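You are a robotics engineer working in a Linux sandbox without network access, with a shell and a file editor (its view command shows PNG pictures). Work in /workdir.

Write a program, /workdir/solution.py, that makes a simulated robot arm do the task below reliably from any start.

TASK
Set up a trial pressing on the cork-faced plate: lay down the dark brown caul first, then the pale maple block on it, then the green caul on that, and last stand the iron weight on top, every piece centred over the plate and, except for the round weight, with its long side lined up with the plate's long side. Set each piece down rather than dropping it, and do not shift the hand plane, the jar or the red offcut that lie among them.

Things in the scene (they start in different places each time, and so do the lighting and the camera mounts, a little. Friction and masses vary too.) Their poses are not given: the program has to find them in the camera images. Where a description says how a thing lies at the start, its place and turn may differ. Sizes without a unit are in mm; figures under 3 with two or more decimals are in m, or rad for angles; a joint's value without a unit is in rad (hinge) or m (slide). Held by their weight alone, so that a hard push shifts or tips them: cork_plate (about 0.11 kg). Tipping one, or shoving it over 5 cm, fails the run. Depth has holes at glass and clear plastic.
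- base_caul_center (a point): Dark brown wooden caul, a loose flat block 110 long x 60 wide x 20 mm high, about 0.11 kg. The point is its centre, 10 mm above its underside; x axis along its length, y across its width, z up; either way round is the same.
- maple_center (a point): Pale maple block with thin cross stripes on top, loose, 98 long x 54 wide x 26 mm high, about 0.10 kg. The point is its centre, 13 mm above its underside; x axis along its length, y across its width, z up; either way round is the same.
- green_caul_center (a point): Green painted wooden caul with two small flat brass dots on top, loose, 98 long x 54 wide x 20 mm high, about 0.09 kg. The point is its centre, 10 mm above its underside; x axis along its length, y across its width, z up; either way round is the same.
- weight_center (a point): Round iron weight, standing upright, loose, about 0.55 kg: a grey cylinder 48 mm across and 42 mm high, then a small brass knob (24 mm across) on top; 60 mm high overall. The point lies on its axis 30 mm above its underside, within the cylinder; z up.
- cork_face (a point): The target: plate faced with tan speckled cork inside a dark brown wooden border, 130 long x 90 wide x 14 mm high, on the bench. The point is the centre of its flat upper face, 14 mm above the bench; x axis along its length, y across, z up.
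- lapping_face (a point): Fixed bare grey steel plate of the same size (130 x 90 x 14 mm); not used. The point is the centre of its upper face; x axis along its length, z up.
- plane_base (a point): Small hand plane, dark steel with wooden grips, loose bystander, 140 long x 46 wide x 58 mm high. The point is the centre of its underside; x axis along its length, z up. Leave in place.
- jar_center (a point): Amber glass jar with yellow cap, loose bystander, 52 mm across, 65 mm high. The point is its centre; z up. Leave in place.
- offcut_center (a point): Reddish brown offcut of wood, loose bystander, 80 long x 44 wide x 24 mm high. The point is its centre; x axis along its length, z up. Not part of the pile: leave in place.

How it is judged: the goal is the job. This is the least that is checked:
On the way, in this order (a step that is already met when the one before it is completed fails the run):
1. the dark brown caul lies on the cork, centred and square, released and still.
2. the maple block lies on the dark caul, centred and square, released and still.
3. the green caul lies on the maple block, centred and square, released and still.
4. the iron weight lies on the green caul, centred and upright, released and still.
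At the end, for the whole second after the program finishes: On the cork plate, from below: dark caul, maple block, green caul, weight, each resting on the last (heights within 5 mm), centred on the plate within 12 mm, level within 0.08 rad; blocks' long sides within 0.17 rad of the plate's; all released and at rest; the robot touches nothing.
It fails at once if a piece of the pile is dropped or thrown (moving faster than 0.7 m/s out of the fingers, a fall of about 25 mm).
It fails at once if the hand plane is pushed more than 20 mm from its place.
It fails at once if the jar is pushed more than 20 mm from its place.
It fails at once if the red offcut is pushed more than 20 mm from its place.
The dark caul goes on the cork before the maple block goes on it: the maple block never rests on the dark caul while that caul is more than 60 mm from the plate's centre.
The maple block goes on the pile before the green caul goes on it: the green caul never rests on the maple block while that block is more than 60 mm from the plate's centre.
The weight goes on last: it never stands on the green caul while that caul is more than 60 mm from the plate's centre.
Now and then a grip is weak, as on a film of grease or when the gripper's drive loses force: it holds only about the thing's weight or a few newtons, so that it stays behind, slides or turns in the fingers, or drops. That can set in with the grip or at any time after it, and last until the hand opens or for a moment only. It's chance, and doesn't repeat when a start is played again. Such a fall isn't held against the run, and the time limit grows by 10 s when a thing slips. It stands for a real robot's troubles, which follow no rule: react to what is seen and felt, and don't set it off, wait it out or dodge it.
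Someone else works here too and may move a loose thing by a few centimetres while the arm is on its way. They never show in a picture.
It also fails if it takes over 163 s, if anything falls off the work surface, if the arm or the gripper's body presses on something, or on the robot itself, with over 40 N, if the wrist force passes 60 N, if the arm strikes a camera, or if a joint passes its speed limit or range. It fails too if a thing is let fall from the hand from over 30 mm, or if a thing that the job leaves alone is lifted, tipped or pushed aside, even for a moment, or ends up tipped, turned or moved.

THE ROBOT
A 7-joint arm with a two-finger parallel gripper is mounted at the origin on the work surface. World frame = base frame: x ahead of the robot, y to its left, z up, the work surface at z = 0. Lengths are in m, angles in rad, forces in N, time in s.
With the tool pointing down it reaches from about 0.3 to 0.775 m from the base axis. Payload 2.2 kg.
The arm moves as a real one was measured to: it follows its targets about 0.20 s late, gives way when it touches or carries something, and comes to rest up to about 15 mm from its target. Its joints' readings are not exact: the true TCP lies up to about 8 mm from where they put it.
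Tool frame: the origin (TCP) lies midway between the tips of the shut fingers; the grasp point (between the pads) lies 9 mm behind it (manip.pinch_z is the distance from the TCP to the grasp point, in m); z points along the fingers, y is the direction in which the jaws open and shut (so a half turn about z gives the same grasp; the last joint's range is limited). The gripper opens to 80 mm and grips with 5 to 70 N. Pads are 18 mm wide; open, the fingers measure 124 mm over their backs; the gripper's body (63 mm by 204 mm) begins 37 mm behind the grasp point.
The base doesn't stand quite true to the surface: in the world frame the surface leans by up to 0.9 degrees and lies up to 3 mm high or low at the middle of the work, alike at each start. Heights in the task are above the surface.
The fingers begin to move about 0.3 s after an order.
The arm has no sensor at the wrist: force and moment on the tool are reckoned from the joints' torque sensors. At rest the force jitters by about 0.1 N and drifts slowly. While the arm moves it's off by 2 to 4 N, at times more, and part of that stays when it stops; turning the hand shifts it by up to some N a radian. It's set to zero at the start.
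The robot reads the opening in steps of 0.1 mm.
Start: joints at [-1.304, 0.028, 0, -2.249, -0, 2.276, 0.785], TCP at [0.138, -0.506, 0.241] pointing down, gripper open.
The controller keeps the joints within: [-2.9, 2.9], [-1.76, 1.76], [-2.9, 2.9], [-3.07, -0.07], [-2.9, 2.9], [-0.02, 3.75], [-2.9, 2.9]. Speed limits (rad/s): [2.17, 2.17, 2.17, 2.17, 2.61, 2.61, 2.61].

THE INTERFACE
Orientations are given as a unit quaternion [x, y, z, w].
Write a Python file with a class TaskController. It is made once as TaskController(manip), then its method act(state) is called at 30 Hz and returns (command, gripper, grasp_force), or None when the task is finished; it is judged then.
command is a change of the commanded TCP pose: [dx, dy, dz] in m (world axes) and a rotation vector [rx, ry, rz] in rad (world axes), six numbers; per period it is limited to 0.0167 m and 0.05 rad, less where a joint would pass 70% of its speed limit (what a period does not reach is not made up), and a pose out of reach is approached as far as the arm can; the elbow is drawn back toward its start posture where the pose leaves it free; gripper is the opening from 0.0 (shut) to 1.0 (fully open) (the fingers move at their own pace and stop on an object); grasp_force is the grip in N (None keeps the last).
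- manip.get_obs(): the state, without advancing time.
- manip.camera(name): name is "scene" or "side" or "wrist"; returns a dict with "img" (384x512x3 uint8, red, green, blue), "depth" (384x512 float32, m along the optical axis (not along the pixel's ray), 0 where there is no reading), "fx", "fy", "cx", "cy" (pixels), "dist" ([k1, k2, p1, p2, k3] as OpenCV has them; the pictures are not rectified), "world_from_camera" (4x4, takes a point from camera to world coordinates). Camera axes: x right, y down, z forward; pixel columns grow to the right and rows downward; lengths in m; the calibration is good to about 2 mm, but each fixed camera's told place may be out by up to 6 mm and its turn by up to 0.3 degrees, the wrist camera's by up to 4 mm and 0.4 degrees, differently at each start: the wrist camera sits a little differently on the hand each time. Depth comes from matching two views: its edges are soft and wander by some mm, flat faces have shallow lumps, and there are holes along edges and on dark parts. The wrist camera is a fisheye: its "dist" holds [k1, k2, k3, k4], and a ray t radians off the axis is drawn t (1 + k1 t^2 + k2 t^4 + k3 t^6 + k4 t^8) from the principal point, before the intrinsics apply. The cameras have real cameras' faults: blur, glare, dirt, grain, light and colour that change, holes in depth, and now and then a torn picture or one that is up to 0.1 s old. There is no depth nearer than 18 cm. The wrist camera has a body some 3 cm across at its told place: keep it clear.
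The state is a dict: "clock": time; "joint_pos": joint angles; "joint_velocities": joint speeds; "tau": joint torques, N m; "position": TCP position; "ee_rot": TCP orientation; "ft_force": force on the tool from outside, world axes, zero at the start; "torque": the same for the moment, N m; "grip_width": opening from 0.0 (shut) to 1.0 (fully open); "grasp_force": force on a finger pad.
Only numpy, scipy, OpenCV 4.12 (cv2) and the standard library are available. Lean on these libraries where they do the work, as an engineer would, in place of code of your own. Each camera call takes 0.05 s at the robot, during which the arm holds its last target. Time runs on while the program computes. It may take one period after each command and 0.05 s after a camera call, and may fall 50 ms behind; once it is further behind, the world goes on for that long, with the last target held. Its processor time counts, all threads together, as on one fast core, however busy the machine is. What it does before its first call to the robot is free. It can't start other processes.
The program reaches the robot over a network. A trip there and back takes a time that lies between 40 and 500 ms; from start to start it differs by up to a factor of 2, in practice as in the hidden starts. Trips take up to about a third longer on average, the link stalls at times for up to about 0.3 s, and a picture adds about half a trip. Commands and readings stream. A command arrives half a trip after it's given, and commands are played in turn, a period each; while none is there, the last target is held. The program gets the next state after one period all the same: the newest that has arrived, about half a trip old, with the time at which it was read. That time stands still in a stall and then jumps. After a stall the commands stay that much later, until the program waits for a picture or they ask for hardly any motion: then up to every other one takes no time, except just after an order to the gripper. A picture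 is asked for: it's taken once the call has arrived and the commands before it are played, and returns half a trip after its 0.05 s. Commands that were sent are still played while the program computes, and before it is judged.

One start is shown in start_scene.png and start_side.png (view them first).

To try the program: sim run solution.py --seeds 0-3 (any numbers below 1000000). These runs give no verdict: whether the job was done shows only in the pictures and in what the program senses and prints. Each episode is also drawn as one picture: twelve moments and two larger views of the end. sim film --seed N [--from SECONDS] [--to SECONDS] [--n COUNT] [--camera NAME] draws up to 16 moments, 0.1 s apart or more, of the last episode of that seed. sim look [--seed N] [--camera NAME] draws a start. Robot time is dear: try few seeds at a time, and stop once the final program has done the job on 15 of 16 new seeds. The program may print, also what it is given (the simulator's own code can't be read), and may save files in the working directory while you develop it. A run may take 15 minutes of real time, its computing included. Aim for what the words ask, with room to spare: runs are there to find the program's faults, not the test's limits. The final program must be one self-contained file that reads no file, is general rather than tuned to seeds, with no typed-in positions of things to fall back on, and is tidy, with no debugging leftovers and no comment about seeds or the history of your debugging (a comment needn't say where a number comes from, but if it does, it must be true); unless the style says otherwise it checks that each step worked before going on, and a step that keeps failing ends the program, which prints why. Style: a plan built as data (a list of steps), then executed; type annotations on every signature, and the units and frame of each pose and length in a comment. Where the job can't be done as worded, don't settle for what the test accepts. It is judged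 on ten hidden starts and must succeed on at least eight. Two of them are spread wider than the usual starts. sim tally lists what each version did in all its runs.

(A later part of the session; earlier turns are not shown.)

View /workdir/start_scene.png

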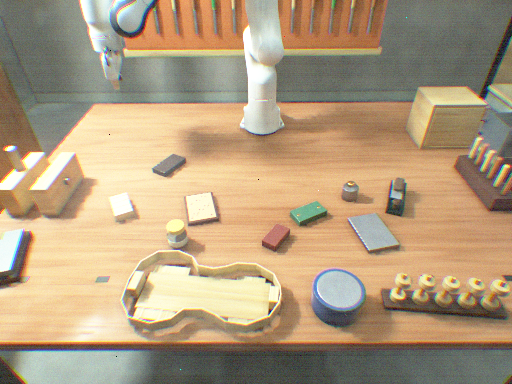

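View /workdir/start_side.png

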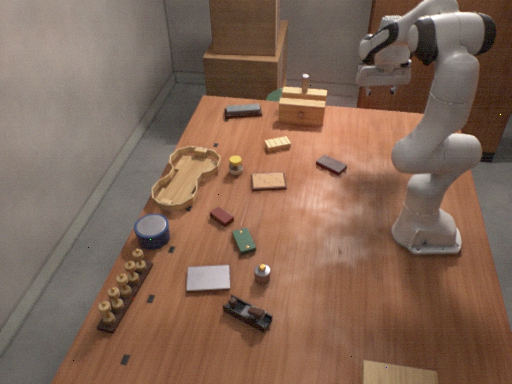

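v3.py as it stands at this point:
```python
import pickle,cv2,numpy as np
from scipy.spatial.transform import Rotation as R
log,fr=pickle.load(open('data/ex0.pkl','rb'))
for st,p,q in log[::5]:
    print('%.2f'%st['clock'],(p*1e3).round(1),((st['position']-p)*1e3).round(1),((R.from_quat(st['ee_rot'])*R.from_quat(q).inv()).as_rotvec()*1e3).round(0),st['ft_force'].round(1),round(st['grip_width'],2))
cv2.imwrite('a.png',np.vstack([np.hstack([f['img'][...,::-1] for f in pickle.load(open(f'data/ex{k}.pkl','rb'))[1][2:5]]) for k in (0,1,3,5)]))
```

```bash
cd /workdir; cat > solution.py <<'E'
"""Stack a trial pressing on the cork plate: dark caul, maple block, green caul, iron weight.

Units: lengths in m, angles in rad, forces in N, times in s.
Frames:
  world  the robot's base frame, as the joint readings have it.
  bench  world x and y, with z the height above the work surface.
  tool   origin at the TCP, z along the fingers, y along the jaws' travel, camera on the +x side.
  piece  origin at the centre of a thing's flat top (the weight's shoulder), x along it, z up.

Everything is measured in the wrist camera's depth pictures, each levelled on the bench it shows.
"""
from __future__ import annotations

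import itertools
from collections import Counter, deque
from dataclasses import dataclass, replace
from functools import cached_property
from typing import Any, Callable, Generator, Iterator, TypeVar

import cv2
import numpy as np
from scipy import ndimage, optimize
from scipy.spatial.transform import Rotation, Slerp

cv2.setNumThreads(1)

T = TypeVar("T")
Array = np.ndarray
Command = tuple[Array, float, float]  # pose change (world), opening (0 to 1), grip force (N)
Routine = Generator[Command, None, T]  # yields one command per period, then returns a T

PERIOD = 1 / 30  # s
LAG = 0.32  # s from giving a command to reading its effect
FULL_OPENING = 0.080  # m
GRIP_FORCE = 40.0  # N
LIGHT_GRIP_FORCE = 5.0  # N, lets a skewed piece turn flat as it is set down
TOUCH_FORCE = 6.0  # N, rise that shows a piece has met its support
BUMP_FORCE = 9.0  # N, rise that shows the hand has met something it should not
TRAVEL_SPEED = 0.40  # m/s, peak, empty hand
CARRY_SPEED = 0.22  # m/s, peak, with a piece
TOUCH_SPEED = 0.02  # m/s
TURN_SPEED = 1.4  # rad/s, peak
TWIST_RANGE = (-1.85, 3.3)  # rad, hand heading less arm bearing that the last joint allows
WRIST_REACH = (0.29, 0.77)  # m, wrist's distance from the base axis
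WRIST_LENGTH = 0.22  # m, from the TCP back to the wrist

LOOK_LEAN = 0.2  # rad, hand lean that centres the unblocked part of the picture below the camera
LOOK_HEIGHT = 0.30  # m, camera above the top of the thing it measures
SURVEY_HEIGHT = 0.52  # m, camera above the bench
# Camera places (world x, y in m) whose views together cover what the arm can reach.
SURVEY_SWEEP = ((0.52, -0.26), (0.53, 0.0), (0.52, 0.26))
SURVEY_EDGES = ((0.42, 0.33), (0.66, 0.2), (0.66, -0.2), (0.42, -0.33), (0.42, 0.0))

CENTRE_TOLERANCE = 0.006  # m, a placed piece further off the plate's centre is placed again
SQUARE_TOLERANCE = 0.08  # rad
HEIGHT_TOLERANCE = 0.004  # m
MAX_FAILURES = 5  # per step


class StepFailed(Exception):
    """A step did not work; the message says why."""


class GripLost(StepFailed):
    """The piece is no longer held as it was taken."""


# ---------------------------------------------------------------- things and poses

@dataclass(frozen=True)
class Shape:
    """A thing's outline and the height of its flat top above its underside, in m."""

    name: str
    length: float
    width: float
    height: float
    knob: float = 0.0  # m, height of the knob on a round thing

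    @property
    def round(self) -> bool:
        return self.knob > 0

    def distance(self, xy: Array) -> Array:
        """Signed distance (m) outside the outline of points xy (m, piece frame)."""
        if self.round:
            return np.linalg.norm(xy, axis=-1) - self.width / 2
        return (np.abs(xy) - [self.length / 2, self.width / 2]).max(axis=-1)


PLATE = Shape("cork plate", 0.130, 0.090, 0.014)
DARK_CAUL = Shape("dark caul", 0.110, 0.060, 0.020)
MAPLE = Shape("maple block", 0.098, 0.054, 0.026)
GREEN_CAUL = Shape("green caul", 0.098, 0.054, 0.020)
WEIGHT = Shape("iron weight", 0.048, 0.048, 0.042, knob=0.018)
PILE = (DARK_CAUL, MAPLE, GREEN_CAUL, WEIGHT)  # from below


def pile_height(piece: Shape) -> float:
    """Height (m, bench frame) of the piece's flat top when it is in the pile."""
    return PLATE.height + sum(shape.height for shape in PILE[:PILE.index(piece) + 1])


def wrap(angle: float, period: float = 2 * np.pi) -> float:
    """The angle (rad) brought within half a period of zero."""
    return (angle + period / 2) % period - period / 2


def about_z(angle: float) -> Rotation:
    return Rotation.from_euler("z", angle)


def hand_down(heading: float, lean: float = 0.0) -> Rotation:
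    """Tool pointing down with its x along heading (rad), its tips swung toward +x by lean (rad)."""
    return Rotation.from_euler("ZYX", [heading, -lean, np.pi])


@dataclass(frozen=True)
class Pose:
    """Position p (m) and orientation r of one frame in another."""

    p: Array
    r: Rotation

    def __mul__(self, other: Pose) -> Pose:
        return Pose(self.apply(other.p), self.r * other.r)

    def inv(self) -> Pose:
        return Pose(-self.r.inv().apply(self.p), self.r.inv())

    def apply(self, points: Array) -> Array:
        return points @ self.r.as_matrix().T + self.p

    def raised(self, dz: float) -> Pose:
        """The pose moved up by dz (m)."""
        return Pose(self.p + [0.0, 0.0, dz], self.r)

    @property
    def heading(self) -> float:
        """Direction (rad) of the x axis seen from above."""
        x_axis = self.r.apply([1.0, 0.0, 0.0])
        return float(np.arctan2(x_axis[1], x_axis[0]))

    @property
    def bearing(self) -> float:
        """Direction (rad) of the position from the robot's base."""
        return float(np.arctan2(self.p[1], self.p[0]))

    @property
    def twist(self) -> float:
        """Heading less bearing (rad), unwrapped about the middle of the last joint's range."""
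        return wrap(self.heading - self.bearing - np.pi / 4) + np.pi / 4


def reachable(tool: Pose) -> bool:
    """Whether the arm can take a low tool pose (bench frame)."""
    wrist = tool.apply(np.array([0.0, 0.0, -WRIST_LENGTH]))
    return (TWIST_RANGE[0] < tool.twist < TWIST_RANGE[1]
            and WRIST_REACH[0] < np.hypot(*wrist[:2]) < WRIST_REACH[1])


def turn_between(start: Pose, goal: Pose, share: Array) -> Rotation:
    """Tool orientations at each share (0 to 1) of the way, turning inside the last joint's range."""
    headings = [pose.bearing + pose.twist for pose in (start, goal)]
    leans = Rotation.concatenate([about_z(-h) * pose.r for h, pose in zip(headings, (start, goal))])
    turns = Rotation.from_rotvec(np.outer(np.interp(share, [0, 1], headings), [0, 0, 1]))
    return turns * Slerp([0, 1], leans)(np.clip(share, 0, 1))


# ---------------------------------------------------------------- seeing

@dataclass(frozen=True)
class Sighting:
    """A thing as measured in one picture."""

    shape: Shape
    pose: Pose  # piece frame in the bench frame
    floor: float  # m, world z of the bench from where the picture was taken
    merit: float  # higher is surer


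@dataclass(frozen=True)
class Face:
    """The flat top of something in one picture."""

    plane: Pose  # a frame in the face, z along its normal, in the bench frame
    points: Array  # m, x and y in that frame
    colours: Array  # RGB at those points
    rim: Array  # m, x and y in that frame of the points where the face ends in a drop

    def fit(self, shape: Shape, sides_needed: int) -> tuple[Pose, float] | None:
        """Pose (bench frame) of the outline that fits the rim, and the share of rim it explains."""
        centre, size, degrees = cv2.minAreaRect(self.points.astype(np.float32))
        if len(self.rim) < 30 or abs(min(size) - shape.width) > 0.02 or abs(max(size) - shape.length) > 0.025:
            return None

        def local(guess: Array) -> Array:
            cos, sin = np.cos(guess[2]), np.sin(guess[2])
            return (self.rim - guess[:2]) @ np.array([[cos, -sin], [sin, cos]])

        def misfit(guess: Array) -> Array:
            return shape.distance(local(guess)) - guess[3]

        start = [*centre, np.radians(degrees + 90 * (size[0] < size[1])), 0.0]  # x, y, turn, swell
        guess = optimize.least_squares(misfit, start, loss="cauchy", f_scale=0.0012,
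                                       x_scale=[1, 1, 20, 1], max_nfev=25).x
        on_outline = np.abs(misfit(guess)) < 0.002
        scaled = local(guess)[on_outline] / [shape.length, shape.width]
        side = np.round(np.arctan2(scaled[:, 1], scaled[:, 0]) / (np.pi / 2)).astype(int) % 4
        sides = np.sum(np.bincount(side, minlength=4) > 0.05 * len(self.rim))
        if on_outline.mean() < 0.7 or sides < sides_needed or not -0.003 < guess[3] < 0.002:
            return None
        return self.plane * Pose(np.array([*guess[:2], 0.0]), about_z(guess[2])), float(on_outline.mean())

    def greenness(self) -> float:
        red, green, _ = np.median(self.colours, axis=0)
        return float((green - red) / (green + red + 1))

    def corkness(self, pose: Pose) -> float:
        """How far a plate at pose (bench frame) is tan inside a dark border; about 0 for steel."""
        points = (pose.inv() * self.plane).apply(np.c_[self.points, np.zeros(len(self.points))])
        inset = -PLATE.distance(points[:, :2])
        if not np.any(inset > 0.012) or not np.any(inset < 0.005):
            return 0.0
        inner = np.median(self.colours[inset > 0.012], axis=0) + 1
        border = np.median(self.colours[inset < 0.005], axis=0) + 1
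        return float(1 - border[1] / inner[1] + (inner[0] - inner[2]) / (inner[0] + inner[2]))


def pixel_rays(frame: dict[str, Any]) -> Array:
    """Each pixel's ray (camera frame, z = 1) of the fisheye wrist camera."""
    rows, columns = frame["depth"].shape
    pixels = np.dstack(np.meshgrid(np.arange(columns), np.arange(rows))).astype(np.float32)
    matrix = np.array([[frame["fx"], 0, frame["cx"]], [0, frame["fy"], frame["cy"]], [0, 0, 1]])
    xy = cv2.fisheye.undistortPoints(pixels.reshape(-1, 1, 2), matrix, np.asarray(frame["dist"], float))
    return np.dstack([xy.reshape(rows, columns, 2), np.ones((rows, columns))]).astype(np.float32)


def fit_plane(points: Array) -> Array:
    """Least-squares a, b, c of z = a x + b y + c through points (m)."""
    return np.linalg.lstsq(np.c_[points[:, :2], np.ones(len(points))], points[:, 2], rcond=None)[0]


def above(plane: Array, points: Array) -> Array:
    """Height (m) of points above the plane z = a x + b y + c."""
    return points[..., 2] - plane[0] * points[..., 0] - plane[1] * points[..., 1] - plane[2]


def tilt_of(plane: Array) -> Rotation:
    """The least rotation that takes z to the plane's normal."""
    return Rotation.align_vectors([[-plane[0], -plane[1], 1.0]], [[0.0, 0.0, 1.0]])[0]


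def grow(mask: Array, pixels: int) -> Array:
    return cv2.dilate(mask.astype(np.uint8), np.ones((2 * pixels + 1,) * 2, np.uint8)) > 0


def despeckle(mask: Array) -> Array:
    return grow(~grow(~mask, 1), 1)


class View:
    """One wrist picture as points in the bench frame."""

    STEP = 0.0045  # m, a point further from a face's plane is not on that face

    def __init__(self, frame: dict[str, Any], rays: Array, camera: Pose, tcp: Array) -> None:
        """camera and tcp (m) are in the world frame."""
        self.image = frame["img"]
        valid = frame["depth"] > 0
        coarse = np.s_[::6, ::6]
        bench = self._find_bench(camera.apply((rays[coarse] * frame["depth"][coarse][..., None])[valid[coarse]]))
        level = tilt_of(bench).inv()
        height = float(above(bench, tcp))
        self.floor = float(tcp[2] - height)  # m, world z of the bench under the hand
        self.eye = level.apply(camera.p - tcp) + [tcp[0], tcp[1], height]  # m, bench frame
        self.rays = rays @ (level * camera.r).as_matrix().T.astype(np.float32)

        gap, nearest = ndimage.distance_transform_edt(~valid, return_indices=True)
        self.known = gap < 2.5  # holes are filled from their rim, but only small ones are trusted
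        self.guessed = gap < 12
        heights = cv2.medianBlur((self.eye[2] + self.rays[..., 2] * frame["depth"])[tuple(nearest)]
                                 .astype(np.float32), 3)
        depth = (heights - np.float32(self.eye[2])) / self.rays[..., 2]
        self.points = self.eye.astype(np.float32) + self.rays * depth[..., None]  # m, bench frame
        self.heights = heights  # m, bench frame
        self.pixel_size = np.maximum(depth, 0.1) / np.float32(frame["fx"])  # m

    @staticmethod
    def _find_bench(points: Array) -> Array:
        """The bench's plane among points (m, world frame)."""
        points = points[np.abs(points[:, 2]) < 0.035]
        if len(points) < 300:
            raise StepFailed("the wrist camera does not see the bench")
        plane = fit_plane(points)
        for allowance in (0.004, 0.002, 0.002, 0.002, 0.002, 0.002):
            rise = above(plane, points)
            plane = fit_plane(points[(rise < allowance) & (rise > -4 * allowance)])
        return plane

    def _face(self, plane: Array, seed: Array) -> Face | None:
        """The face in the plane (bench frame) that overlaps the seed pixels."""
        x, y, width, height = cv2.boundingRect(seed.astype(np.uint8))
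        box = np.s_[max(y - 60, 0):y + height + 60, max(x - 60, 0):x + width + 60]
        rise = above(plane, self.points[box])
        labels = ndimage.label(despeckle((np.abs(rise) < self.STEP) & self.guessed[box]))[0]
        mask = np.isin(labels, labels[seed[box]]) & (labels > 0) & self.known[box]
        if mask.sum() < 100:
            return None
        rim = mask & grow((rise < -self.STEP) & self.known[box], 1) & ~grow(rise > self.STEP, 2)
        rays = self.rays[box][mask]
        hits = self.eye + rays * (-above(plane, self.eye) / (rays @ [-plane[0], -plane[1], 1.0]))[:, None]
        frame = Pose(hits.mean(axis=0), tilt_of(plane))
        xy = frame.inv().apply(hits)[:, :2]
        return Face(frame, xy, self.image[box][mask].astype(float), xy[rim[mask]])

    @cached_property
    def _smooth(self) -> Array:
        return cv2.GaussianBlur(self.heights, (0, 0), 1.2)

    def _flat_faces(self) -> Iterator[Face]:
        """Every raised face about the size of a block or a plate, level or leaning."""
        slope = np.hypot(*np.gradient(self._smooth)) / self.pixel_size
        labels, count = ndimage.label(despeckle((slope < 0.9) & (self.heights > 0.008) & self.known))
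        areas = np.bincount(labels.ravel(), self.pixel_size.ravel() ** 2, count + 1)  # m^2
        for label in np.flatnonzero((areas > 0.001) & (areas < 0.016)):
            seed = labels == label
            plane = fit_plane(self.points[seed])
            if np.hypot(*plane[:2]) < 0.06:
                plane = np.array([0.0, 0.0, np.median(self.heights[seed])])
            if label > 0 and (face := self._face(plane, seed)):
                yield face

    def _flat_things(self) -> Iterator[Sighting]:
        for face in self._flat_faces():
            top = face.plane.p[2]
            if abs(top - PLATE.height) < 0.003:
                if (fit := face.fit(PLATE, 4)) and (corkness := face.corkness(fit[0])) > 0.15:
                    yield Sighting(PLATE, fit[0], self.floor, corkness)
                continue
            # The maple block and the green caul share an outline; glare can hide the colour.
            lies_flat = top < 0.029 and face.plane.r.magnitude() < 1e-6
            green = top < (MAPLE.height + GREEN_CAUL.height) / 2 if lies_flat else face.greenness() > 0.015
            fits = [Sighting(shape, fit[0], self.floor, fit[1])
                    for shape in (DARK_CAUL, GREEN_CAUL if green else MAPLE) if (fit := face.fit(shape, 4))]
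            if fits:
                yield max(fits, key=lambda sighting: sighting.merit)

    def _weights(self) -> Iterator[Sighting]:
        """Round shoulders of the weight's size with a knob standing on them."""
        summits = (self._smooth > WEIGHT.height + 0.008) & (self._smooth < 0.16) & self.known
        summits &= self._smooth > cv2.dilate(self._smooth, np.ones((31, 31), np.uint8)) - 0.005
        labels, count = ndimage.label(summits)
        areas = np.bincount(labels.ravel(), self.pixel_size.ravel() ** 2, count + 1)  # m^2
        for label in np.flatnonzero((areas > 0.00005) & (areas < 0.0008)):
            knob = self.points[labels == label].mean(axis=0)
            radius = np.hypot(self.points[..., 0] - knob[0], self.points[..., 1] - knob[1])
            ring = (np.abs(radius - 0.018) < 0.003) & self.known
            if label == 0 or ring.sum() < 20:
                continue
            shoulder = float(np.median(self.heights[ring]))
            if abs(knob[2] - shoulder - WEIGHT.knob) > 0.009:
                continue
            face = self._face(np.array([0.0, 0.0, shoulder]), ring)
            if face and (fit := face.fit(WEIGHT, 3)):
                yield Sighting(WEIGHT, fit[0], self.floor, fit[1])

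    @cached_property
    def things(self) -> dict[Shape, Sighting]:
        """The surest sighting of each piece, and of the bare cork plate, that is wholly in view."""
        found = sorted([*self._flat_things(), *self._weights()], key=lambda sighting: sighting.merit)
        return {sighting.shape: sighting for sighting in found}

    def plate_near(self, pose: Pose) -> Sighting | None:
        """The plate, bare or under a pile, whose last known pose (bench frame) is given."""
        inside = PLATE.distance(pose.inv().apply(self.points)[..., :2]) < 0
        seed = inside & (np.abs(self.heights - PLATE.height) < 0.003) & self.known
        if seed.sum() < 100:
            return None
        face = self._face(np.array([0.0, 0.0, np.median(self.heights[seed])]), seed)
        fit = face.fit(PLATE, 3) if face else None
        return Sighting(PLATE, fit[0], self.floor, fit[1]) if fit else None


class HeightMap:
    """Heights (m, bench frame) of all that stands on the bench, as last seen."""

    CELL = 0.003  # m
    CORNER = np.array([0.0, -0.75])  # m, bench x and y of the first cell
    SIZE = (330, 500)

    def __init__(self, cells: Array | None = None) -> None:
        self.cells = np.zeros(self.SIZE, np.float32) if cells is None else cells

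    def _index(self, points: Array) -> tuple[Array, Array]:
        index = np.clip(np.round((points[..., :2] - self.CORNER) / self.CELL).astype(int), 0,
                        np.subtract(self.SIZE, 1))
        return index[..., 0], index[..., 1]

    def update(self, view: View) -> None:
        points = view.points[view.known]
        points = points[(points[:, 2] > -0.01) & (np.hypot(points[:, 0], points[:, 1]) > 0.2)]
        seen = np.full(self.SIZE, -1.0, np.float32)
        np.maximum.at(seen, self._index(points), points[:, 2])
        self.cells = np.where(seen > -1, np.where(seen > 0.006, seen, 0), self.cells)

    def without(self, thing: Sighting) -> HeightMap:
        """The map with a thing, and the blur about its edge, taken away."""
        places = np.dstack([*np.indices(self.SIZE) * self.CELL, np.zeros(self.SIZE)])
        places += [*self.CORNER, thing.pose.p[2]]
        inside = thing.shape.distance(thing.pose.inv().apply(places)[..., :2]) < 0.007
        underside = thing.pose.p[2] - thing.shape.height
        underside = underside if underside > 0.006 else 0.0
        return HeightMap(np.where(inside, np.minimum(self.cells, np.float32(underside)), self.cells))

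    def widened(self, margin: float) -> HeightMap:
        """The map with everything grown sideways by margin (m)."""
        size = 2 * round(margin / self.CELL) + 1
        return HeightMap(cv2.dilate(self.cells, cv2.getStructuringElement(cv2.MORPH_ELLIPSE, (size, size))))

    def under(self, points: Array) -> Array:
        """Heights (m) below points (m, bench frame)."""
        return self.cells[self._index(points)]

    def headroom(self, points: Array) -> float:
        """Least height (m) of points (m, bench frame) above what lies below them."""
        return float(np.min(points[:, 2] - self.under(points)))


# ---------------------------------------------------------------- planning grasps and routes

def box_points(low: tuple[float, float, float], high: tuple[float, float, float]) -> Array:
    """Points (m) at most 8 mm apart on the surface of the box between two corners (m)."""
    axes = [np.linspace(a, b, int(abs(b - a) / 0.008) + 2) for a, b in zip(low, high)]
    grid = np.stack(np.meshgrid(*axes), axis=-1).reshape(-1, 3)
    return grid[(np.isclose(grid, low) | np.isclose(grid, high)).any(axis=1)]


def finger_points(opening: float) -> Array:
    """Points (m, tool frame) on the fingers at an opening (m)."""
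    pad = opening / 2
    finger = np.vstack([box_points((-0.009, pad, -0.018), (0.009, pad + 0.013, 0.0)),
                        box_points((-0.010, pad, -0.046), (0.010, pad + 0.023, -0.018))])
    return np.vstack([finger, finger * [1, -1, 1]])


def body_points(camera: Array) -> Array:
    """Points (m, tool frame) on the gripper's body and on the camera at its place (m, tool frame)."""
    return np.vstack([box_points((-0.032, -0.102, -0.09), (0.032, 0.102, -0.046)),
                      box_points(tuple(camera - 0.02), tuple(camera + 0.02))])


@dataclass(frozen=True)
class Grasp:
    """A way to hold a piece."""

    tool: Pose  # in the piece frame
    opening: float  # m, before gripping and after letting go
    cost: float  # 0 for a central, upright, deep grip with the jaws well open


def grasps_of(shape: Shape) -> list[Grasp]:
    """The ways to hold a piece, best first. Off-centre and leaning ones avoid tall neighbours."""
    if shape.round:
        headings, shifts, leans, bites = np.radians(np.arange(0, 360, 15)), [0.0], [0.0], (0.020, 0.015)
    else:
        headings, leans, bites = (0.0, np.pi), (0.0, -0.35, 0.35, -0.65, 0.65), (0.013, 0.009)
        shifts = np.linspace(-1, 1, 9) * (shape.length / 2 - 0.014)
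    grasps = []
    for heading, shift, lean, bite, play in itertools.product(headings, shifts, leans, bites, (0.020, 0.012)):
        # A leaning finger is lowest at a corner; its pad's middle stays over the chosen place.
        tip = about_z(heading).apply([shift + 0.009 * np.sin(lean), 0.0, 0.005 * abs(np.sin(lean)) - bite])
        cost = 50 * abs(shift) + 3 * abs(lean) + 1.0 * (bite < bites[0]) + 0.8 * (play < 0.02)
        grasps.append(Grasp(Pose(tip, hand_down(heading, lean)), shape.width + play, cost))
    return sorted(grasps, key=lambda grasp: grasp.cost)


GRASPS = {shape: grasps_of(shape) for shape in PILE}
# Room about the hand (m sideways, m below) and the cost of having no more than that.
CLEARANCES = ((0.012, 0.005, 0.0), (0.009, 0.005, 0.7), (0.006, 0.004, 2.0), (0.003, 0.003, 6.0))


def choose_grasp(thing: Sighting, goal: Pose, obstacles: HeightMap, body: Array) -> tuple[Grasp, Pose]:
    """The grasp with most room at both ends, and the goal (bench frame) turned the way to use."""
    maps = [obstacles.widened(sideways) for sideways, _, _ in CLEARANCES]
    fingers = {opening: finger_points(opening) for opening in {g.opening for g in GRASPS[thing.shape]}}

    def cost_at(tool: Pose, opening: float) -> float:
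        if not reachable(tool):
            return np.inf
        hull = tool.apply(body)
        points = np.vstack([tool.apply(fingers[opening]), hull - [0, 0, 0.002]])
        room = next((cost for heights, (_, below, cost) in zip(maps, CLEARANCES)
                     if heights.headroom(points) > below), np.inf)
        return room + 0.15 * tool.twist ** 2 if hull[:, 2].min() > 0.015 else np.inf

    turns = np.arange(4) * np.pi / 2 if thing.shape.round else (0.0, np.pi)
    goals = [goal * Pose(np.zeros(3), about_z(turn)) for turn in turns]
    best_cost, best = np.inf, None
    for grasp in GRASPS[thing.shape]:
        if grasp.cost >= best_cost:
            break
        pick_cost = grasp.cost + cost_at(thing.pose * grasp.tool, grasp.opening)
        for turned in goals if pick_cost < best_cost else ():
            cost = pick_cost + cost_at(turned * grasp.tool, grasp.opening)
            if cost < best_cost:
                best_cost, best = cost, (grasp, turned)
    if best is None:
        raise StepFailed(f"there is no room for the hand at the {thing.shape.name}")
    return best


def carry_route(start: Pose, goal: Pose, load: Array, hand: Array, obstacles: HeightMap, gap: float) -> Array:
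    """TCP points (m, bench frame) from above start to above goal, low and round things if it can be.

    load and hand are points (m, tool frame) on the piece and the hand; they stay gap (m) clear.
    """
    share = np.linspace(0, 1, 33)
    rotations = turn_between(start, goal, share).as_matrix().transpose(0, 2, 1)
    load, hand = load @ rotations, hand @ rotations
    heights = obstacles.widened(0.018)
    line = start.p + np.outer(share, goal.p - start.p)
    sideways = np.cross([0, 0, 1], goal.p - start.p)
    span = np.linalg.norm(sideways)

    def cost(path: Array) -> float:
        radius = np.hypot(path[:, 0], path[:, 1])
        if radius.min() < min(0.33, *radius[[0, -1]]) or radius.max() > max(0.72, *radius[[0, -1]]):
            return np.inf
        beneath = heights.under(path[:, None] + load).max(axis=1)
        return float(np.linalg.norm(np.diff(path, axis=0), axis=1) @ (1 + 80 * beneath[1:]))

    bows = [np.sin(np.pi * share ** skew) * size for skew in (1, 0.7, 1.5) for size in np.linspace(-0.18, 0.18, 13)]
    path = min([line] + [line + np.outer(bow, sideways / span) for bow in bows if span > 0.1], key=cost)
    points = np.concatenate([load, hand], axis=1)
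    needed = (heights.under(path[:, None] + points) - points[..., 2]).max(axis=1) + gap
    needed[[0, -1]] = np.maximum(needed[[0, -1]], [start.p[2] + gap, goal.p[2] + gap])
    along = np.r_[0, np.cumsum(np.linalg.norm(np.diff(path[:, :2], axis=0), axis=1))]
    ramps = needed - 0.7 * np.maximum(np.abs(along[:, None] - along) - 0.015, 0)
    return np.c_[path[:, :2], ramps.max(axis=1)]


# ---------------------------------------------------------------- moving

class Arm:
    """Motions as routines. Goals are tool poses in the bench frame."""

    def __init__(self, state: dict[str, Any]) -> None:
        self.state = state
        self.floor = 0.0  # m, world z of the bench near the hand
        self.opening = FULL_OPENING  # m, ordered
        self.grip_force = GRIP_FORCE
        self.held_width: float | None = None  # m, watched while a piece is carried
        self._target = self.world_pose  # as commanded, world frame
        self._sent: deque[tuple[float, Array]] = deque(maxlen=60)

    @property
    def world_pose(self) -> Pose:
        return Pose(np.array(self.state["position"]), Rotation.from_quat(self.state["ee_rot"]))

    @property
    def pose(self) -> Pose:
        """The tool as read, in the bench frame."""
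        return self.world_pose.raised(-self.floor)

    @property
    def width(self) -> float:
        """The jaws' opening (m) as read."""
        return self.state["grip_width"] * FULL_OPENING

    @property
    def lift(self) -> float:
        """Upward force (N) on the tool."""
        return float(self.state["ft_force"][2])

    def _send(self, change: Array) -> Routine[None]:
        """One period's change of pose (m and rad, world axes)."""
        self._target = Pose(self._target.p + change[:3], Rotation.from_rotvec(change[3:]) * self._target.r)
        self._sent.append((self.state["clock"], change))
        yield change, self.opening / FULL_OPENING, self.grip_force
        if self.held_width is not None and abs(self.width - self.held_width) > 0.004:
            self.held_width = None
            raise GripLost("the piece slipped in the fingers")

    def _under_way(self) -> Array:
        """The change of pose (m and rad) that is ordered but does not show in the readings yet."""
        return sum((change for clock, change in self._sent if clock > self.state["clock"] - LAG), np.zeros(6))

    def _error(self, goal: Pose) -> Array:
        pose = self.pose
        return np.r_[goal.p - pose.p, (goal.r * pose.r.inv()).as_rotvec()]

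    def _correction(self, goal: Pose, speed: float) -> Array:
        """One period's feedback toward the goal at no more than speed (m/s)."""
        limit = PERIOD * np.repeat([speed, 0.4], 3)
        return np.clip(np.repeat([0.25, 0.08], 3) * (self._error(goal) - self._under_way()), -limit, limit)

    def wait(self, seconds: float) -> Routine[None]:
        for _ in range(round(seconds / PERIOD)):
            yield from self._send(np.zeros(6))

    def come_to_rest(self) -> Routine[None]:
        """Wait until the arm has caught up with its orders and stands still."""
        places: deque[Array] = deque(maxlen=5)
        for _ in range(round(2.0 / PERIOD)):
            yield from self._send(np.zeros(6))
            places.append(self.pose.p)
            if len(places) == 5 and not self._under_way().any() and np.ptp(places, axis=0).max() < 0.0008:
                break
        # A speed or reach limit cuts orders short; the readings are then the better guess.
        miss = self._error(self._target.raised(-self.floor))
        if np.linalg.norm(miss[:3]) > 0.03 or np.linalg.norm(miss[3:]) > 0.12:
            self._target = self.world_pose

    def move(self, goal: Pose, speed: float, via: Array | None = None) -> Routine[None]:
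        """Order a smooth move with a peak speed (m/s), through points via (m, bench frame)."""
        start = self._target.raised(-self.floor)
        path = np.vstack([start.p, *([] if via is None else via), goal.p])
        along = np.r_[0, np.cumsum(np.linalg.norm(np.diff(path, axis=0), axis=1) + 1e-9)]
        angle = max(abs(goal.twist - start.twist), (goal.r * start.r.inv()).magnitude())
        seconds = max(1.5 * along[-1] / speed, 1.5 * angle / TURN_SPEED, np.sqrt(6 * along[-1] / 1.2), 0.2)
        time = np.linspace(0, 1, int(seconds / PERIOD) + 2)
        share = time ** 2 * (3 - 2 * time)
        points = np.column_stack([np.interp(share * along[-1], along, axis) for axis in path.T])
        rotations = turn_between(start, goal, np.interp(share * along[-1], along, np.linspace(0, 1, len(path))))
        for change in np.c_[np.diff(points, axis=0), (rotations[1:] * rotations[:-1].inv()).as_rotvec()]:
            yield from self._send(change)

    def rise_to(self, height: float, speed: float) -> Routine[None]:
        """Go straight up to a TCP height (m, bench frame) unless already there."""
        start = self._target.raised(-self.floor)
        if height > start.p[2]:
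            yield from self.move(start.raised(height - start.p[2]), speed)

    def servo(self, goal: Pose, speed: float = 0.08, slack: float = 0.004, seconds: float = 2.0) -> Routine[None]:
        """Work against joint friction until the TCP is at the goal, within slack (m) in height."""
        free = self.lift
        for _ in range(round(seconds / PERIOD)):
            error = self._error(goal)
            if np.hypot(*error[:2]) < 0.0015 and abs(error[2]) < slack and np.linalg.norm(self._under_way()[:3]) < 0.003:
                return
            if self.lift - free > BUMP_FORCE:
                raise StepFailed("the hand met something on its way down")
            yield from self._send(self._correction(goal, speed))

    def lower_to_touch(self, goal: Pose, lowest: float, force: float) -> Routine[bool]:
        """Go down the goal's vertical until lift passes force (N) or the TCP is at lowest (m, bench)."""
        while self.lift < force:
            if self.pose.p[2] < lowest or self._target.p[2] < self.world_pose.p[2] - 0.04:
                return False
            change = self._correction(goal, TOUCH_SPEED)
            change[2] = -PERIOD * TOUCH_SPEED * (2 if self.pose.p[2] > goal.p[2] + 0.018 else 1)
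            yield from self._send(change)
        for change in [-self._under_way() / 3] * 3:
            yield from self._send(change)
        return True

    def set_jaws(self, opening: float) -> Routine[None]:
        """Order an opening (m) and wait until the fingers have stopped."""
        self.held_width, self.opening = None, opening
        yield from self.wait(0.5)
        widths: deque[float] = deque(maxlen=5)
        for _ in range(round(2.0 / PERIOD)):
            yield from self._send(np.zeros(6))
            widths.append(self.width)
            arrived = abs(self.width - opening) < 0.002 or (opening == 0 and self.state["grasp_force"] > 0.5)
            if len(widths) == 5 and np.ptp(widths) < 0.0003 and arrived:
                return


# ---------------------------------------------------------------- the job

@dataclass(frozen=True)
class Step:
    """One entry of the plan: an action of Job, which raises StepFailed unless it has worked."""

    name: str
    action: Callable[..., Routine[None]]
    arguments: tuple[Any, ...] = ()


class Job:
    """What is known of the bench, and the actions the plan is made of."""

    def __init__(self, manip: Any, arm: Arm) -> None:
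        self.manip, self.arm = manip, arm
        frame = manip.camera("wrist")
        self.rays = pixel_rays(frame)
        self.mount = arm.world_pose.inv() * self._camera_pose(frame)  # camera in the tool frame
        self.mount_error = np.zeros(3)  # m, tool frame, true less told place of the camera
        self.body = body_points(self.mount.p)
        self.map = HeightMap()
        self.seen: dict[Shape, Sighting] = {}

    @staticmethod
    def _camera_pose(frame: dict[str, Any]) -> Pose:
        """The camera's told pose in the world frame."""
        matrix = np.asarray(frame["world_from_camera"])
        return Pose(matrix[:3, 3], Rotation.from_matrix(matrix[:3, :3]))

    def _snap(self) -> Routine[View]:
        frame = self.manip.camera("wrist")
        camera = self._camera_pose(frame)
        tool = camera * self.mount.inv()
        view = View(frame, self.rays, Pose(camera.p + tool.r.apply(self.mount_error), camera.r), tool.p)
        self.map.update(view)
        yield from self.arm.wait(PERIOD)
        return view

    def _aim_camera(self, place: Array, heading: float) -> Routine[None]:
        """Bring the camera to a place (m, bench frame), looking down with a heading (rad)."""
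        rotation = hand_down(heading, LOOK_LEAN)
        goal = Pose(place - rotation.apply(self.mount.p), rotation)
        yield from self.arm.rise_to(min(goal.p[2], 0.11 + self.arm.pose.p[2] / 2), TRAVEL_SPEED)
        self.arm.opening = FULL_OPENING
        yield from self.arm.move(goal, TRAVEL_SPEED)
        yield from self.arm.come_to_rest()

    def _look_at(self, pose: Pose, heading: float | None = None) -> Routine[None]:
        """Bring the camera over a thing (bench frame), by default headed along it."""
        if heading is None:
            heading = pose.bearing + wrap(pose.heading - pose.bearing, np.pi)
        yield from self._aim_camera(pose.p + [0, 0, LOOK_HEIGHT], heading)

    def _measure(self, find: Callable[[View], Sighting | None]) -> Routine[tuple[Sighting, View] | None]:
        """Take pictures until two agree on where a thing is."""
        earlier: list[Sighting] = []
        for attempt in range(5):
            view = yield from self._snap()
            sighting = find(view)
            if sighting is None:
                if attempt > 0 and not earlier:
                    break
                continue
            for other in earlier:
                if np.linalg.norm(other.pose.p - sighting.pose.p) < 0.003:
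                    sighting = replace(sighting, pose=Pose((other.pose.p + sighting.pose.p) / 2, sighting.pose.r))
                    self.seen[sighting.shape] = sighting
                    self.arm.floor = view.floor
                    return sighting, view
            earlier.append(sighting)
        return None

    def survey(self, wanted: tuple[Shape, ...]) -> Routine[None]:
        """Sweep the bench from above until every wanted thing has been seen."""
        found: dict[Shape, Sighting] = {}
        for count, (x, y) in enumerate(SURVEY_SWEEP + SURVEY_EDGES, 1):
            yield from self._aim_camera(np.array([x, y, SURVEY_HEIGHT]), 0.0)
            view = yield from self._snap()
            for shape, sighting in view.things.items():
                if shape in wanted and (shape not in found or sighting.merit > found[shape].merit):
                    found[shape] = sighting
            if len(found) == len(wanted) and (count >= len(SURVEY_SWEEP) or len(wanted) == 1):
                break
        self.seen.update(found)
        if missing := [shape.name for shape in wanted if shape not in found]:
            raise StepFailed(f"cannot find the {', '.join(missing)} lying right way up")

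    def _measure_plate(self) -> Routine[tuple[Sighting, View]]:
        result = yield from self._measure(lambda view: view.plate_near(self.seen[PLATE].pose))
        if result is None:
            raise StepFailed("cannot make out the cork plate's edges")
        return result

    def calibrate(self) -> Routine[None]:
        """Find the camera's sideways error on the hand by measuring the plate from opposite headings."""
        places = []
        for turn in (-np.pi / 2, np.pi / 2):
            yield from self._look_at(self.seen[PLATE].pose, self.seen[PLATE].pose.bearing + turn)
            plate, _ = yield from self._measure_plate()
            places.append(plate.pose.p)
        shift = (places[0] - places[1]) / 2 * [1, 1, 0]
        if np.linalg.norm(shift) > 0.008:
            raise StepFailed("the plate moved between the two looks")
        self.mount_error += self.arm.pose.r.inv().apply(shift)
        self.seen[PLATE] = replace(plate, pose=Pose(plate.pose.p + shift, plate.pose.r))

    def _locate(self, piece: Shape) -> Routine[Sighting]:
        """Measure a piece from close above, searching for it if it is not where it was."""
        for _ in range(2):
            pose = self.seen[piece].pose
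            yield from self._look_at(pose, pose.bearing if piece.round else None)
            if result := (yield from self._measure(lambda view: view.things.get(piece))):
                return result[0]
            yield from self.survey((piece,))
        raise StepFailed(f"cannot measure the {piece.name} from close by")

    def _pick(self, thing: Sighting, grasp: Grasp) -> Routine[Pose]:
        """Close the fingers on a thing; returns the tool's pose in the piece frame."""
        arm, shape = self.arm, thing.shape
        tool = thing.pose * grasp.tool
        ready = tool.raised(thing.pose.p[2] + shape.knob + 0.018 - tool.p[2])
        arm.opening, arm.grip_force = grasp.opening, GRIP_FORCE
        yield from arm.move(ready.raised(0.07), TRAVEL_SPEED)
        yield from arm.move(ready, CARRY_SPEED)
        yield from arm.servo(ready, slack=0.008)
        yield from arm.servo(tool, speed=0.05, slack=0.0015, seconds=3.0)
        if np.linalg.norm(arm.pose.p - tool.p) > 0.006:
            raise StepFailed(f"the hand did not get to the {shape.name}")
        yield from arm.set_jaws(0.0)
        if abs(arm.width - shape.width) > 0.004:
            raise StepFailed(f"the fingers closed to {1000 * arm.width:.0f} mm, not on the {shape.name}")
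        arm.held_width = arm.width
        # The pads centre and square the piece; along them it stays where it was.
        offset = (arm.pose.inv() * thing.pose).p * [1, 0, 1]
        return Pose(offset, grasp.tool.r.inv()).inv()

    def _set_down(self, goal: Pose, opening: float) -> Routine[None]:
        """Lower the held piece over a tool pose (bench frame) until it rests, then open (m)."""
        arm = self.arm
        free = arm.lift
        if not (yield from arm.lower_to_touch(goal, 0.0, free + TOUCH_FORCE)):
            raise StepFailed("the piece met no support")
        if arm.pose.p[2] > goal.p[2] + 0.006:
            arm.grip_force = LIGHT_GRIP_FORCE
            yield from arm.wait(0.5)
            yield from arm.lower_to_touch(goal, goal.p[2] + 0.002, free + 2 * TOUCH_FORCE)
        yield from arm.set_jaws(opening)

    def _transfer(self, piece: Shape, goal: Pose) -> Routine[None]:
        """Take a piece from where it lies to a goal (piece frame in the bench frame)."""
        arm = self.arm
        thing = yield from self._locate(piece)
        obstacles = self.map.without(thing)
        grasp, goal = choose_grasp(thing, goal, obstacles, self.body)
        try:
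            tool = yield from self._pick(thing, grasp)
        except StepFailed:
            yield from arm.set_jaws(grasp.opening)
            raise
        self.map = obstacles
        half = np.array([piece.length, piece.width]) / 2
        load = tool.inv().apply(box_points((*-half, -piece.height), (*half, -piece.height)))
        hand = np.vstack([self.body, finger_points(piece.width)])
        place = goal * tool
        route = carry_route(arm.pose, place, load, hand, obstacles, gap=0.03 if piece.round else 0.025)
        try:
            yield from arm.rise_to(route[0, 2], CARRY_SPEED / 2)
            arm.floor = self.seen[PLATE].floor
            over = Pose(route[-1], place.r)
            yield from arm.move(over, CARRY_SPEED, via=route[1:-1])
            yield from arm.servo(over, slack=0.01)
            yield from self._set_down(place, grasp.opening)
        except GripLost:
            self.seen[piece] = replace(thing, pose=arm.pose * tool.inv())
            yield from arm.come_to_rest()
            if arm.width > 0.005:
                yield from self._set_down(arm.pose, grasp.opening)
            raise
        self.seen[piece] = replace(thing, pose=goal)

    def _inspect(self, piece: Shape) -> Routine[None]:
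        """Look at the pile; fails unless the piece lies centred and square on top of it."""
        plate = self.seen[PLATE].pose
        heading = plate.bearing + wrap(plate.heading - plate.bearing, np.pi)
        # Off centre, so that the pile hides only one end of the plate.
        place = np.array([*plate.p[:2], pile_height(piece) + LOOK_HEIGHT]) + about_z(heading).apply([0.02, 0, 0])
        yield from self._aim_camera(place, heading)
        base, view = yield from self._measure_plate()
        top = view.things.get(piece) or (yield from self._snap()).things.get(piece)
        if top is None:
            raise StepFailed(f"the {piece.name} is not on the pile")
        self.seen[piece] = top
        offset = base.pose.inv() * top.pose
        turn = 0.0 if piece.round else wrap(offset.heading, np.pi)
        rise = top.pose.p[2] - pile_height(piece)
        report = (f"{piece.name} is {1000 * offset.p[0]:+.1f}, {1000 * offset.p[1]:+.1f} mm off centre, "
                  f"{1000 * rise:+.1f} mm in height, {turn:+.3f} rad off square")
        if (np.hypot(*offset.p[:2]) > CENTRE_TOLERANCE or abs(turn) > SQUARE_TOLERANCE
                or abs(rise) > HEIGHT_TOLERANCE):
            raise StepFailed(report)
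        print(report)

    def stack(self, piece: Shape) -> Routine[None]:
        """Put a piece on the pile and check that it lies well."""
        plate = self.seen[PLATE].pose
        yield from self._transfer(piece, Pose(np.array([*plate.p[:2], pile_height(piece)]), plate.r))
        yield from self._inspect(piece)


PLAN = [
    Step("find the plate and the pieces", Job.survey, ((PLATE, *PILE),)),
    Step("calibrate the wrist camera on the plate", Job.calibrate),
    *[Step(f"stack the {piece.name}", Job.stack, (piece,)) for piece in PILE],
]


class TaskController:
    """Executes PLAN, one command per period."""

    def __init__(self, manip: Any) -> None:
        self.manip = manip
        self.arm: Arm | None = None
        self.commands: Iterator[Command] = iter(())

    def act(self, state: dict[str, Any]) -> Command | None:
        if self.arm is None:
            self.arm = Arm(state)
            self.commands = self._execute(PLAN, Job(self.manip, self.arm))
        self.arm.state = state
        return next(self.commands, None)

    @staticmethod
    def _execute(plan: list[Step], job: Job) -> Routine[None]:
        failures: Counter[str] = Counter()
        index = 0
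        while index < len(plan):
            step = plan[index]
            try:
                yield from step.action(job, *step.arguments)
                index += 1
            except StepFailed as reason:
                failures[step.name] += 1
                print(f"{job.arm.state['clock']:.1f} s: could not {step.name}: {reason}")
                if failures[step.name] == MAX_FAILURES:
                    print(f"Giving up: failed {MAX_FAILURES} times to {step.name}.")
                    return
        print(f"{job.arm.state['clock']:.1f} s: the pressing is set up.")
E
cat > off.py <<'E'
import pickle,time,numpy as np,solution as S
from scipy.spatial.transform import Rotation as R
for k in range(6):
    fr=pickle.load(open(f'data/ex{k}.pkl','rb'))[1]
    for f in fr[2:5]:
        rays=S.pixel_rays(f);t=time.process_time()
        v=S.View(f,rays,S.Job._camera_pose(f),f['st']['position']);t1=time.process_time()
        th=v.things;t2=time.process_time()
        S.HeightMap().update(v);t3=time.process_time()
        print(k,'t %.3f %.3f %.3f'%(t1-t,t2-t1,t3-t2),'floor %.4f'%v.floor,' | '.join(f"{s.name[:5]} {(x.pose.p*1e3).round(1)} {S.wrap(x.pose.heading,np.pi):.2f} m{x.merit:.2f}" for s,x in sorted(th.items(),key=lambda a:a[0].name)))
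        print('    cork:',[round(fa.corkness(ft[0]),2) for fa in v._flat_faces() if (ft:=fa.fit(S.PLATE,4))])
E
OMP_NUM_THREADS=1 python3 off.py
```

```text
0 t 0.017 0.043 0.012 floor -0.0005 cork  [644.  -72.6  14.1] -0.37 m0.65 | dark  [ 607.6 -333.7   20.3] 1.55 m0.99 | maple [455.8  -1.   26.1] 0.68 m0.87
    cork: [0.65]
0 t 0.017 0.051 0.011 floor 0.0000 cork  [649.8 -68.6  14.2] -0.35 m0.66 | dark  [ 612.9 -329.8   20.2] 1.56 m0.92 | green [496.6 305.7  20.1] 0.70 m0.96 | iron  [450.   97.2  43.9] 0.88 m0.90 | maple [461.4   2.4  26.2] 0.66 m0.98
    cork: [0.66]
0 t 0.018 0.048 0.012 floor 0.0011 cork  [654.1 -63.5  14. ] -0.37 m0.49 | green [501.5 310.3  20.3] 0.70 m1.00 | iron  [454.1 102.1  44. ] -0.96 m1.00 | maple [465.5   7.1  26.2] 0.65 m0.98
    cork: [0.49, 0.01]
1 t 0.015 0.045 0.012 floor 0.0012 dark  [568.4  67.2  20.2] -0.62 m0.92 | iron  [ 476.  -300.    43.9] -1.05 m0.99 | maple [ 439.  -400.6   26.2] -0.98 m0.99
    cork: []
1 t 0.014 0.046 0.011 floor 0.0018 cork  [400.5 166.3  14. ] -0.27 m0.66 | dark  [575.   71.4  20.2] -0.62 m0.98 | green [653.8 204.3  20.1] 0.63 m0.97 | iron  [ 482.7 -295.9   42.7] -1.46 m0.98
    cork: [0.66]
1 t 0.016 0.041 0.011 floor 0.0028 cork  [405.9 171.5  13.9] -0.26 m0.59 | dark  [581.3  76.3  20.1] -0.62 m0.96 | green [660.  209.5  20.2] 0.64 m1.00
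    cork: [0.59, -0.03]
2 t 0.015 0.044 0.011 floor 0.0030 cork  [ 407.2 -195.4   14. ] -0.23 m0.78 | dark  [564.4  45.4  20.1] -0.99 m0.90 | iron  [ 608.5 -188.3   43.7] 1.21 m0.93 | maple [ 541.8 -390.5   26.2] -0.99 m0.97
    cork: [0.78]
2 t 0.015 0.047 0.011 floor 0.0034 cork  [ 413.1 -191.2   13.9] -0.23 m0.68 | dark  [570.4  50.   20.1] -1.00 m1.00 | green [471.2 205.7  20.2] -0.40 m0.98 | iron  [ 615.7 -184.    43.5] 1.26 m0.98
    cork: [0.68]
2 t 0.015 0.043 0.011 floor 0.0044 dark  [576.1  54.9  20.1] -0.99 m0.98 | green [476.1 211.   20.1] -0.39 m0.97
    cork: [0.0]
3 t 0.014 0.035 0.011 floor 0.0037 dark  [ 519.6 -263.2   20.1] -0.42 m0.99 | iron  [554.8 -30.1  43.5] 0.94 m0.97 | maple [ 550.4 -129.7   25.9] 0.37 m0.90
    cork: []
3 t 0.014 0.047 0.011 floor 0.0042 cork  [ 362.8 -365.4   14. ] -0.05 m0.30 | dark  [ 526.4 -258.    20.1] -0.41 m0.95 | green [356.5 344.9  20.1] 0.30 m0.89 | iron  [562.  -23.   43.5] -0.81 m0.99 | maple [ 557.5 -124.7   26. ] 0.34 m0.93
    cork: [0.0, 0.3]
3 t 0.014 0.026 0.011 floor 0.0052 green [362.4 350.4  20.1] 0.30 m0.95
    cork: [0.0]
4 t 0.014 0.029 0.011 floor 0.0007 dark  [ 550.8 -142.8   20.1] -0.87 m0.99 | green [ 608.4 -328.2   20.1] -1.36 m0.98
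    cork: [0.07]
4 t 0.014 0.051 0.013 floor 0.0011 dark  [ 555.9 -137.7   20.1] -0.88 m0.98 | green [ 614.  -323.6   20.2] -1.35 m0.93 | iron  [558.3  83.1  43.5] 0.37 m0.97 | maple [496.7 210.7  26.1] -1.47 m0.92
    cork: [0.11]
4 t 0.014 0.035 0.011 floor 0.0022 cork  [351.  375.2  14. ] -0.50 m0.84 | iron  [562.7  88.3  43.4] -0.17 m0.98 | maple [501.1 215.5  26.1] -1.47 m0.96
    cork: [0.84]
5 t 0.014 0.049 0.011 floor -0.0012 cork  [ 394.2 -176.    13.8] 0.15 m0.68 | dark  [534.6  46.2  20. ] 1.17 m0.91 | green [473.5 -63.9  20. ] -0.07 m0.94 | iron  [ 585.  -105.1   43.3] -0.74 m0.80 | maple [665.9  30.8  26.1] -1.19 m0.94
    cork: [0.68]
5 t 0.014 0.051 0.011 floor -0.0008 cork  [ 401.7 -171.8   14. ] 0.15 m0.61 | dark  [541.8  51.1  20. ] 1.16 m0.99 | green [481.1 -59.2  20.1] -0.07 m1.00 | iron  [ 593.3 -101.4   43.4] 1.53 m0.99 | maple [672.8  35.2  26.1] -1.21 m0.98
    cork: [0.01, 0.61]
5 t 0.014 0.045 0.011 floor 0.0002 dark  [547.8  55.9  20.1] 1.17 m0.96 | green [487.8 -53.7  20. ] -0.05 m0.93 | maple [679.5  41.7  26.2] -1.22 m0.90
    cork: [-0.02]
```

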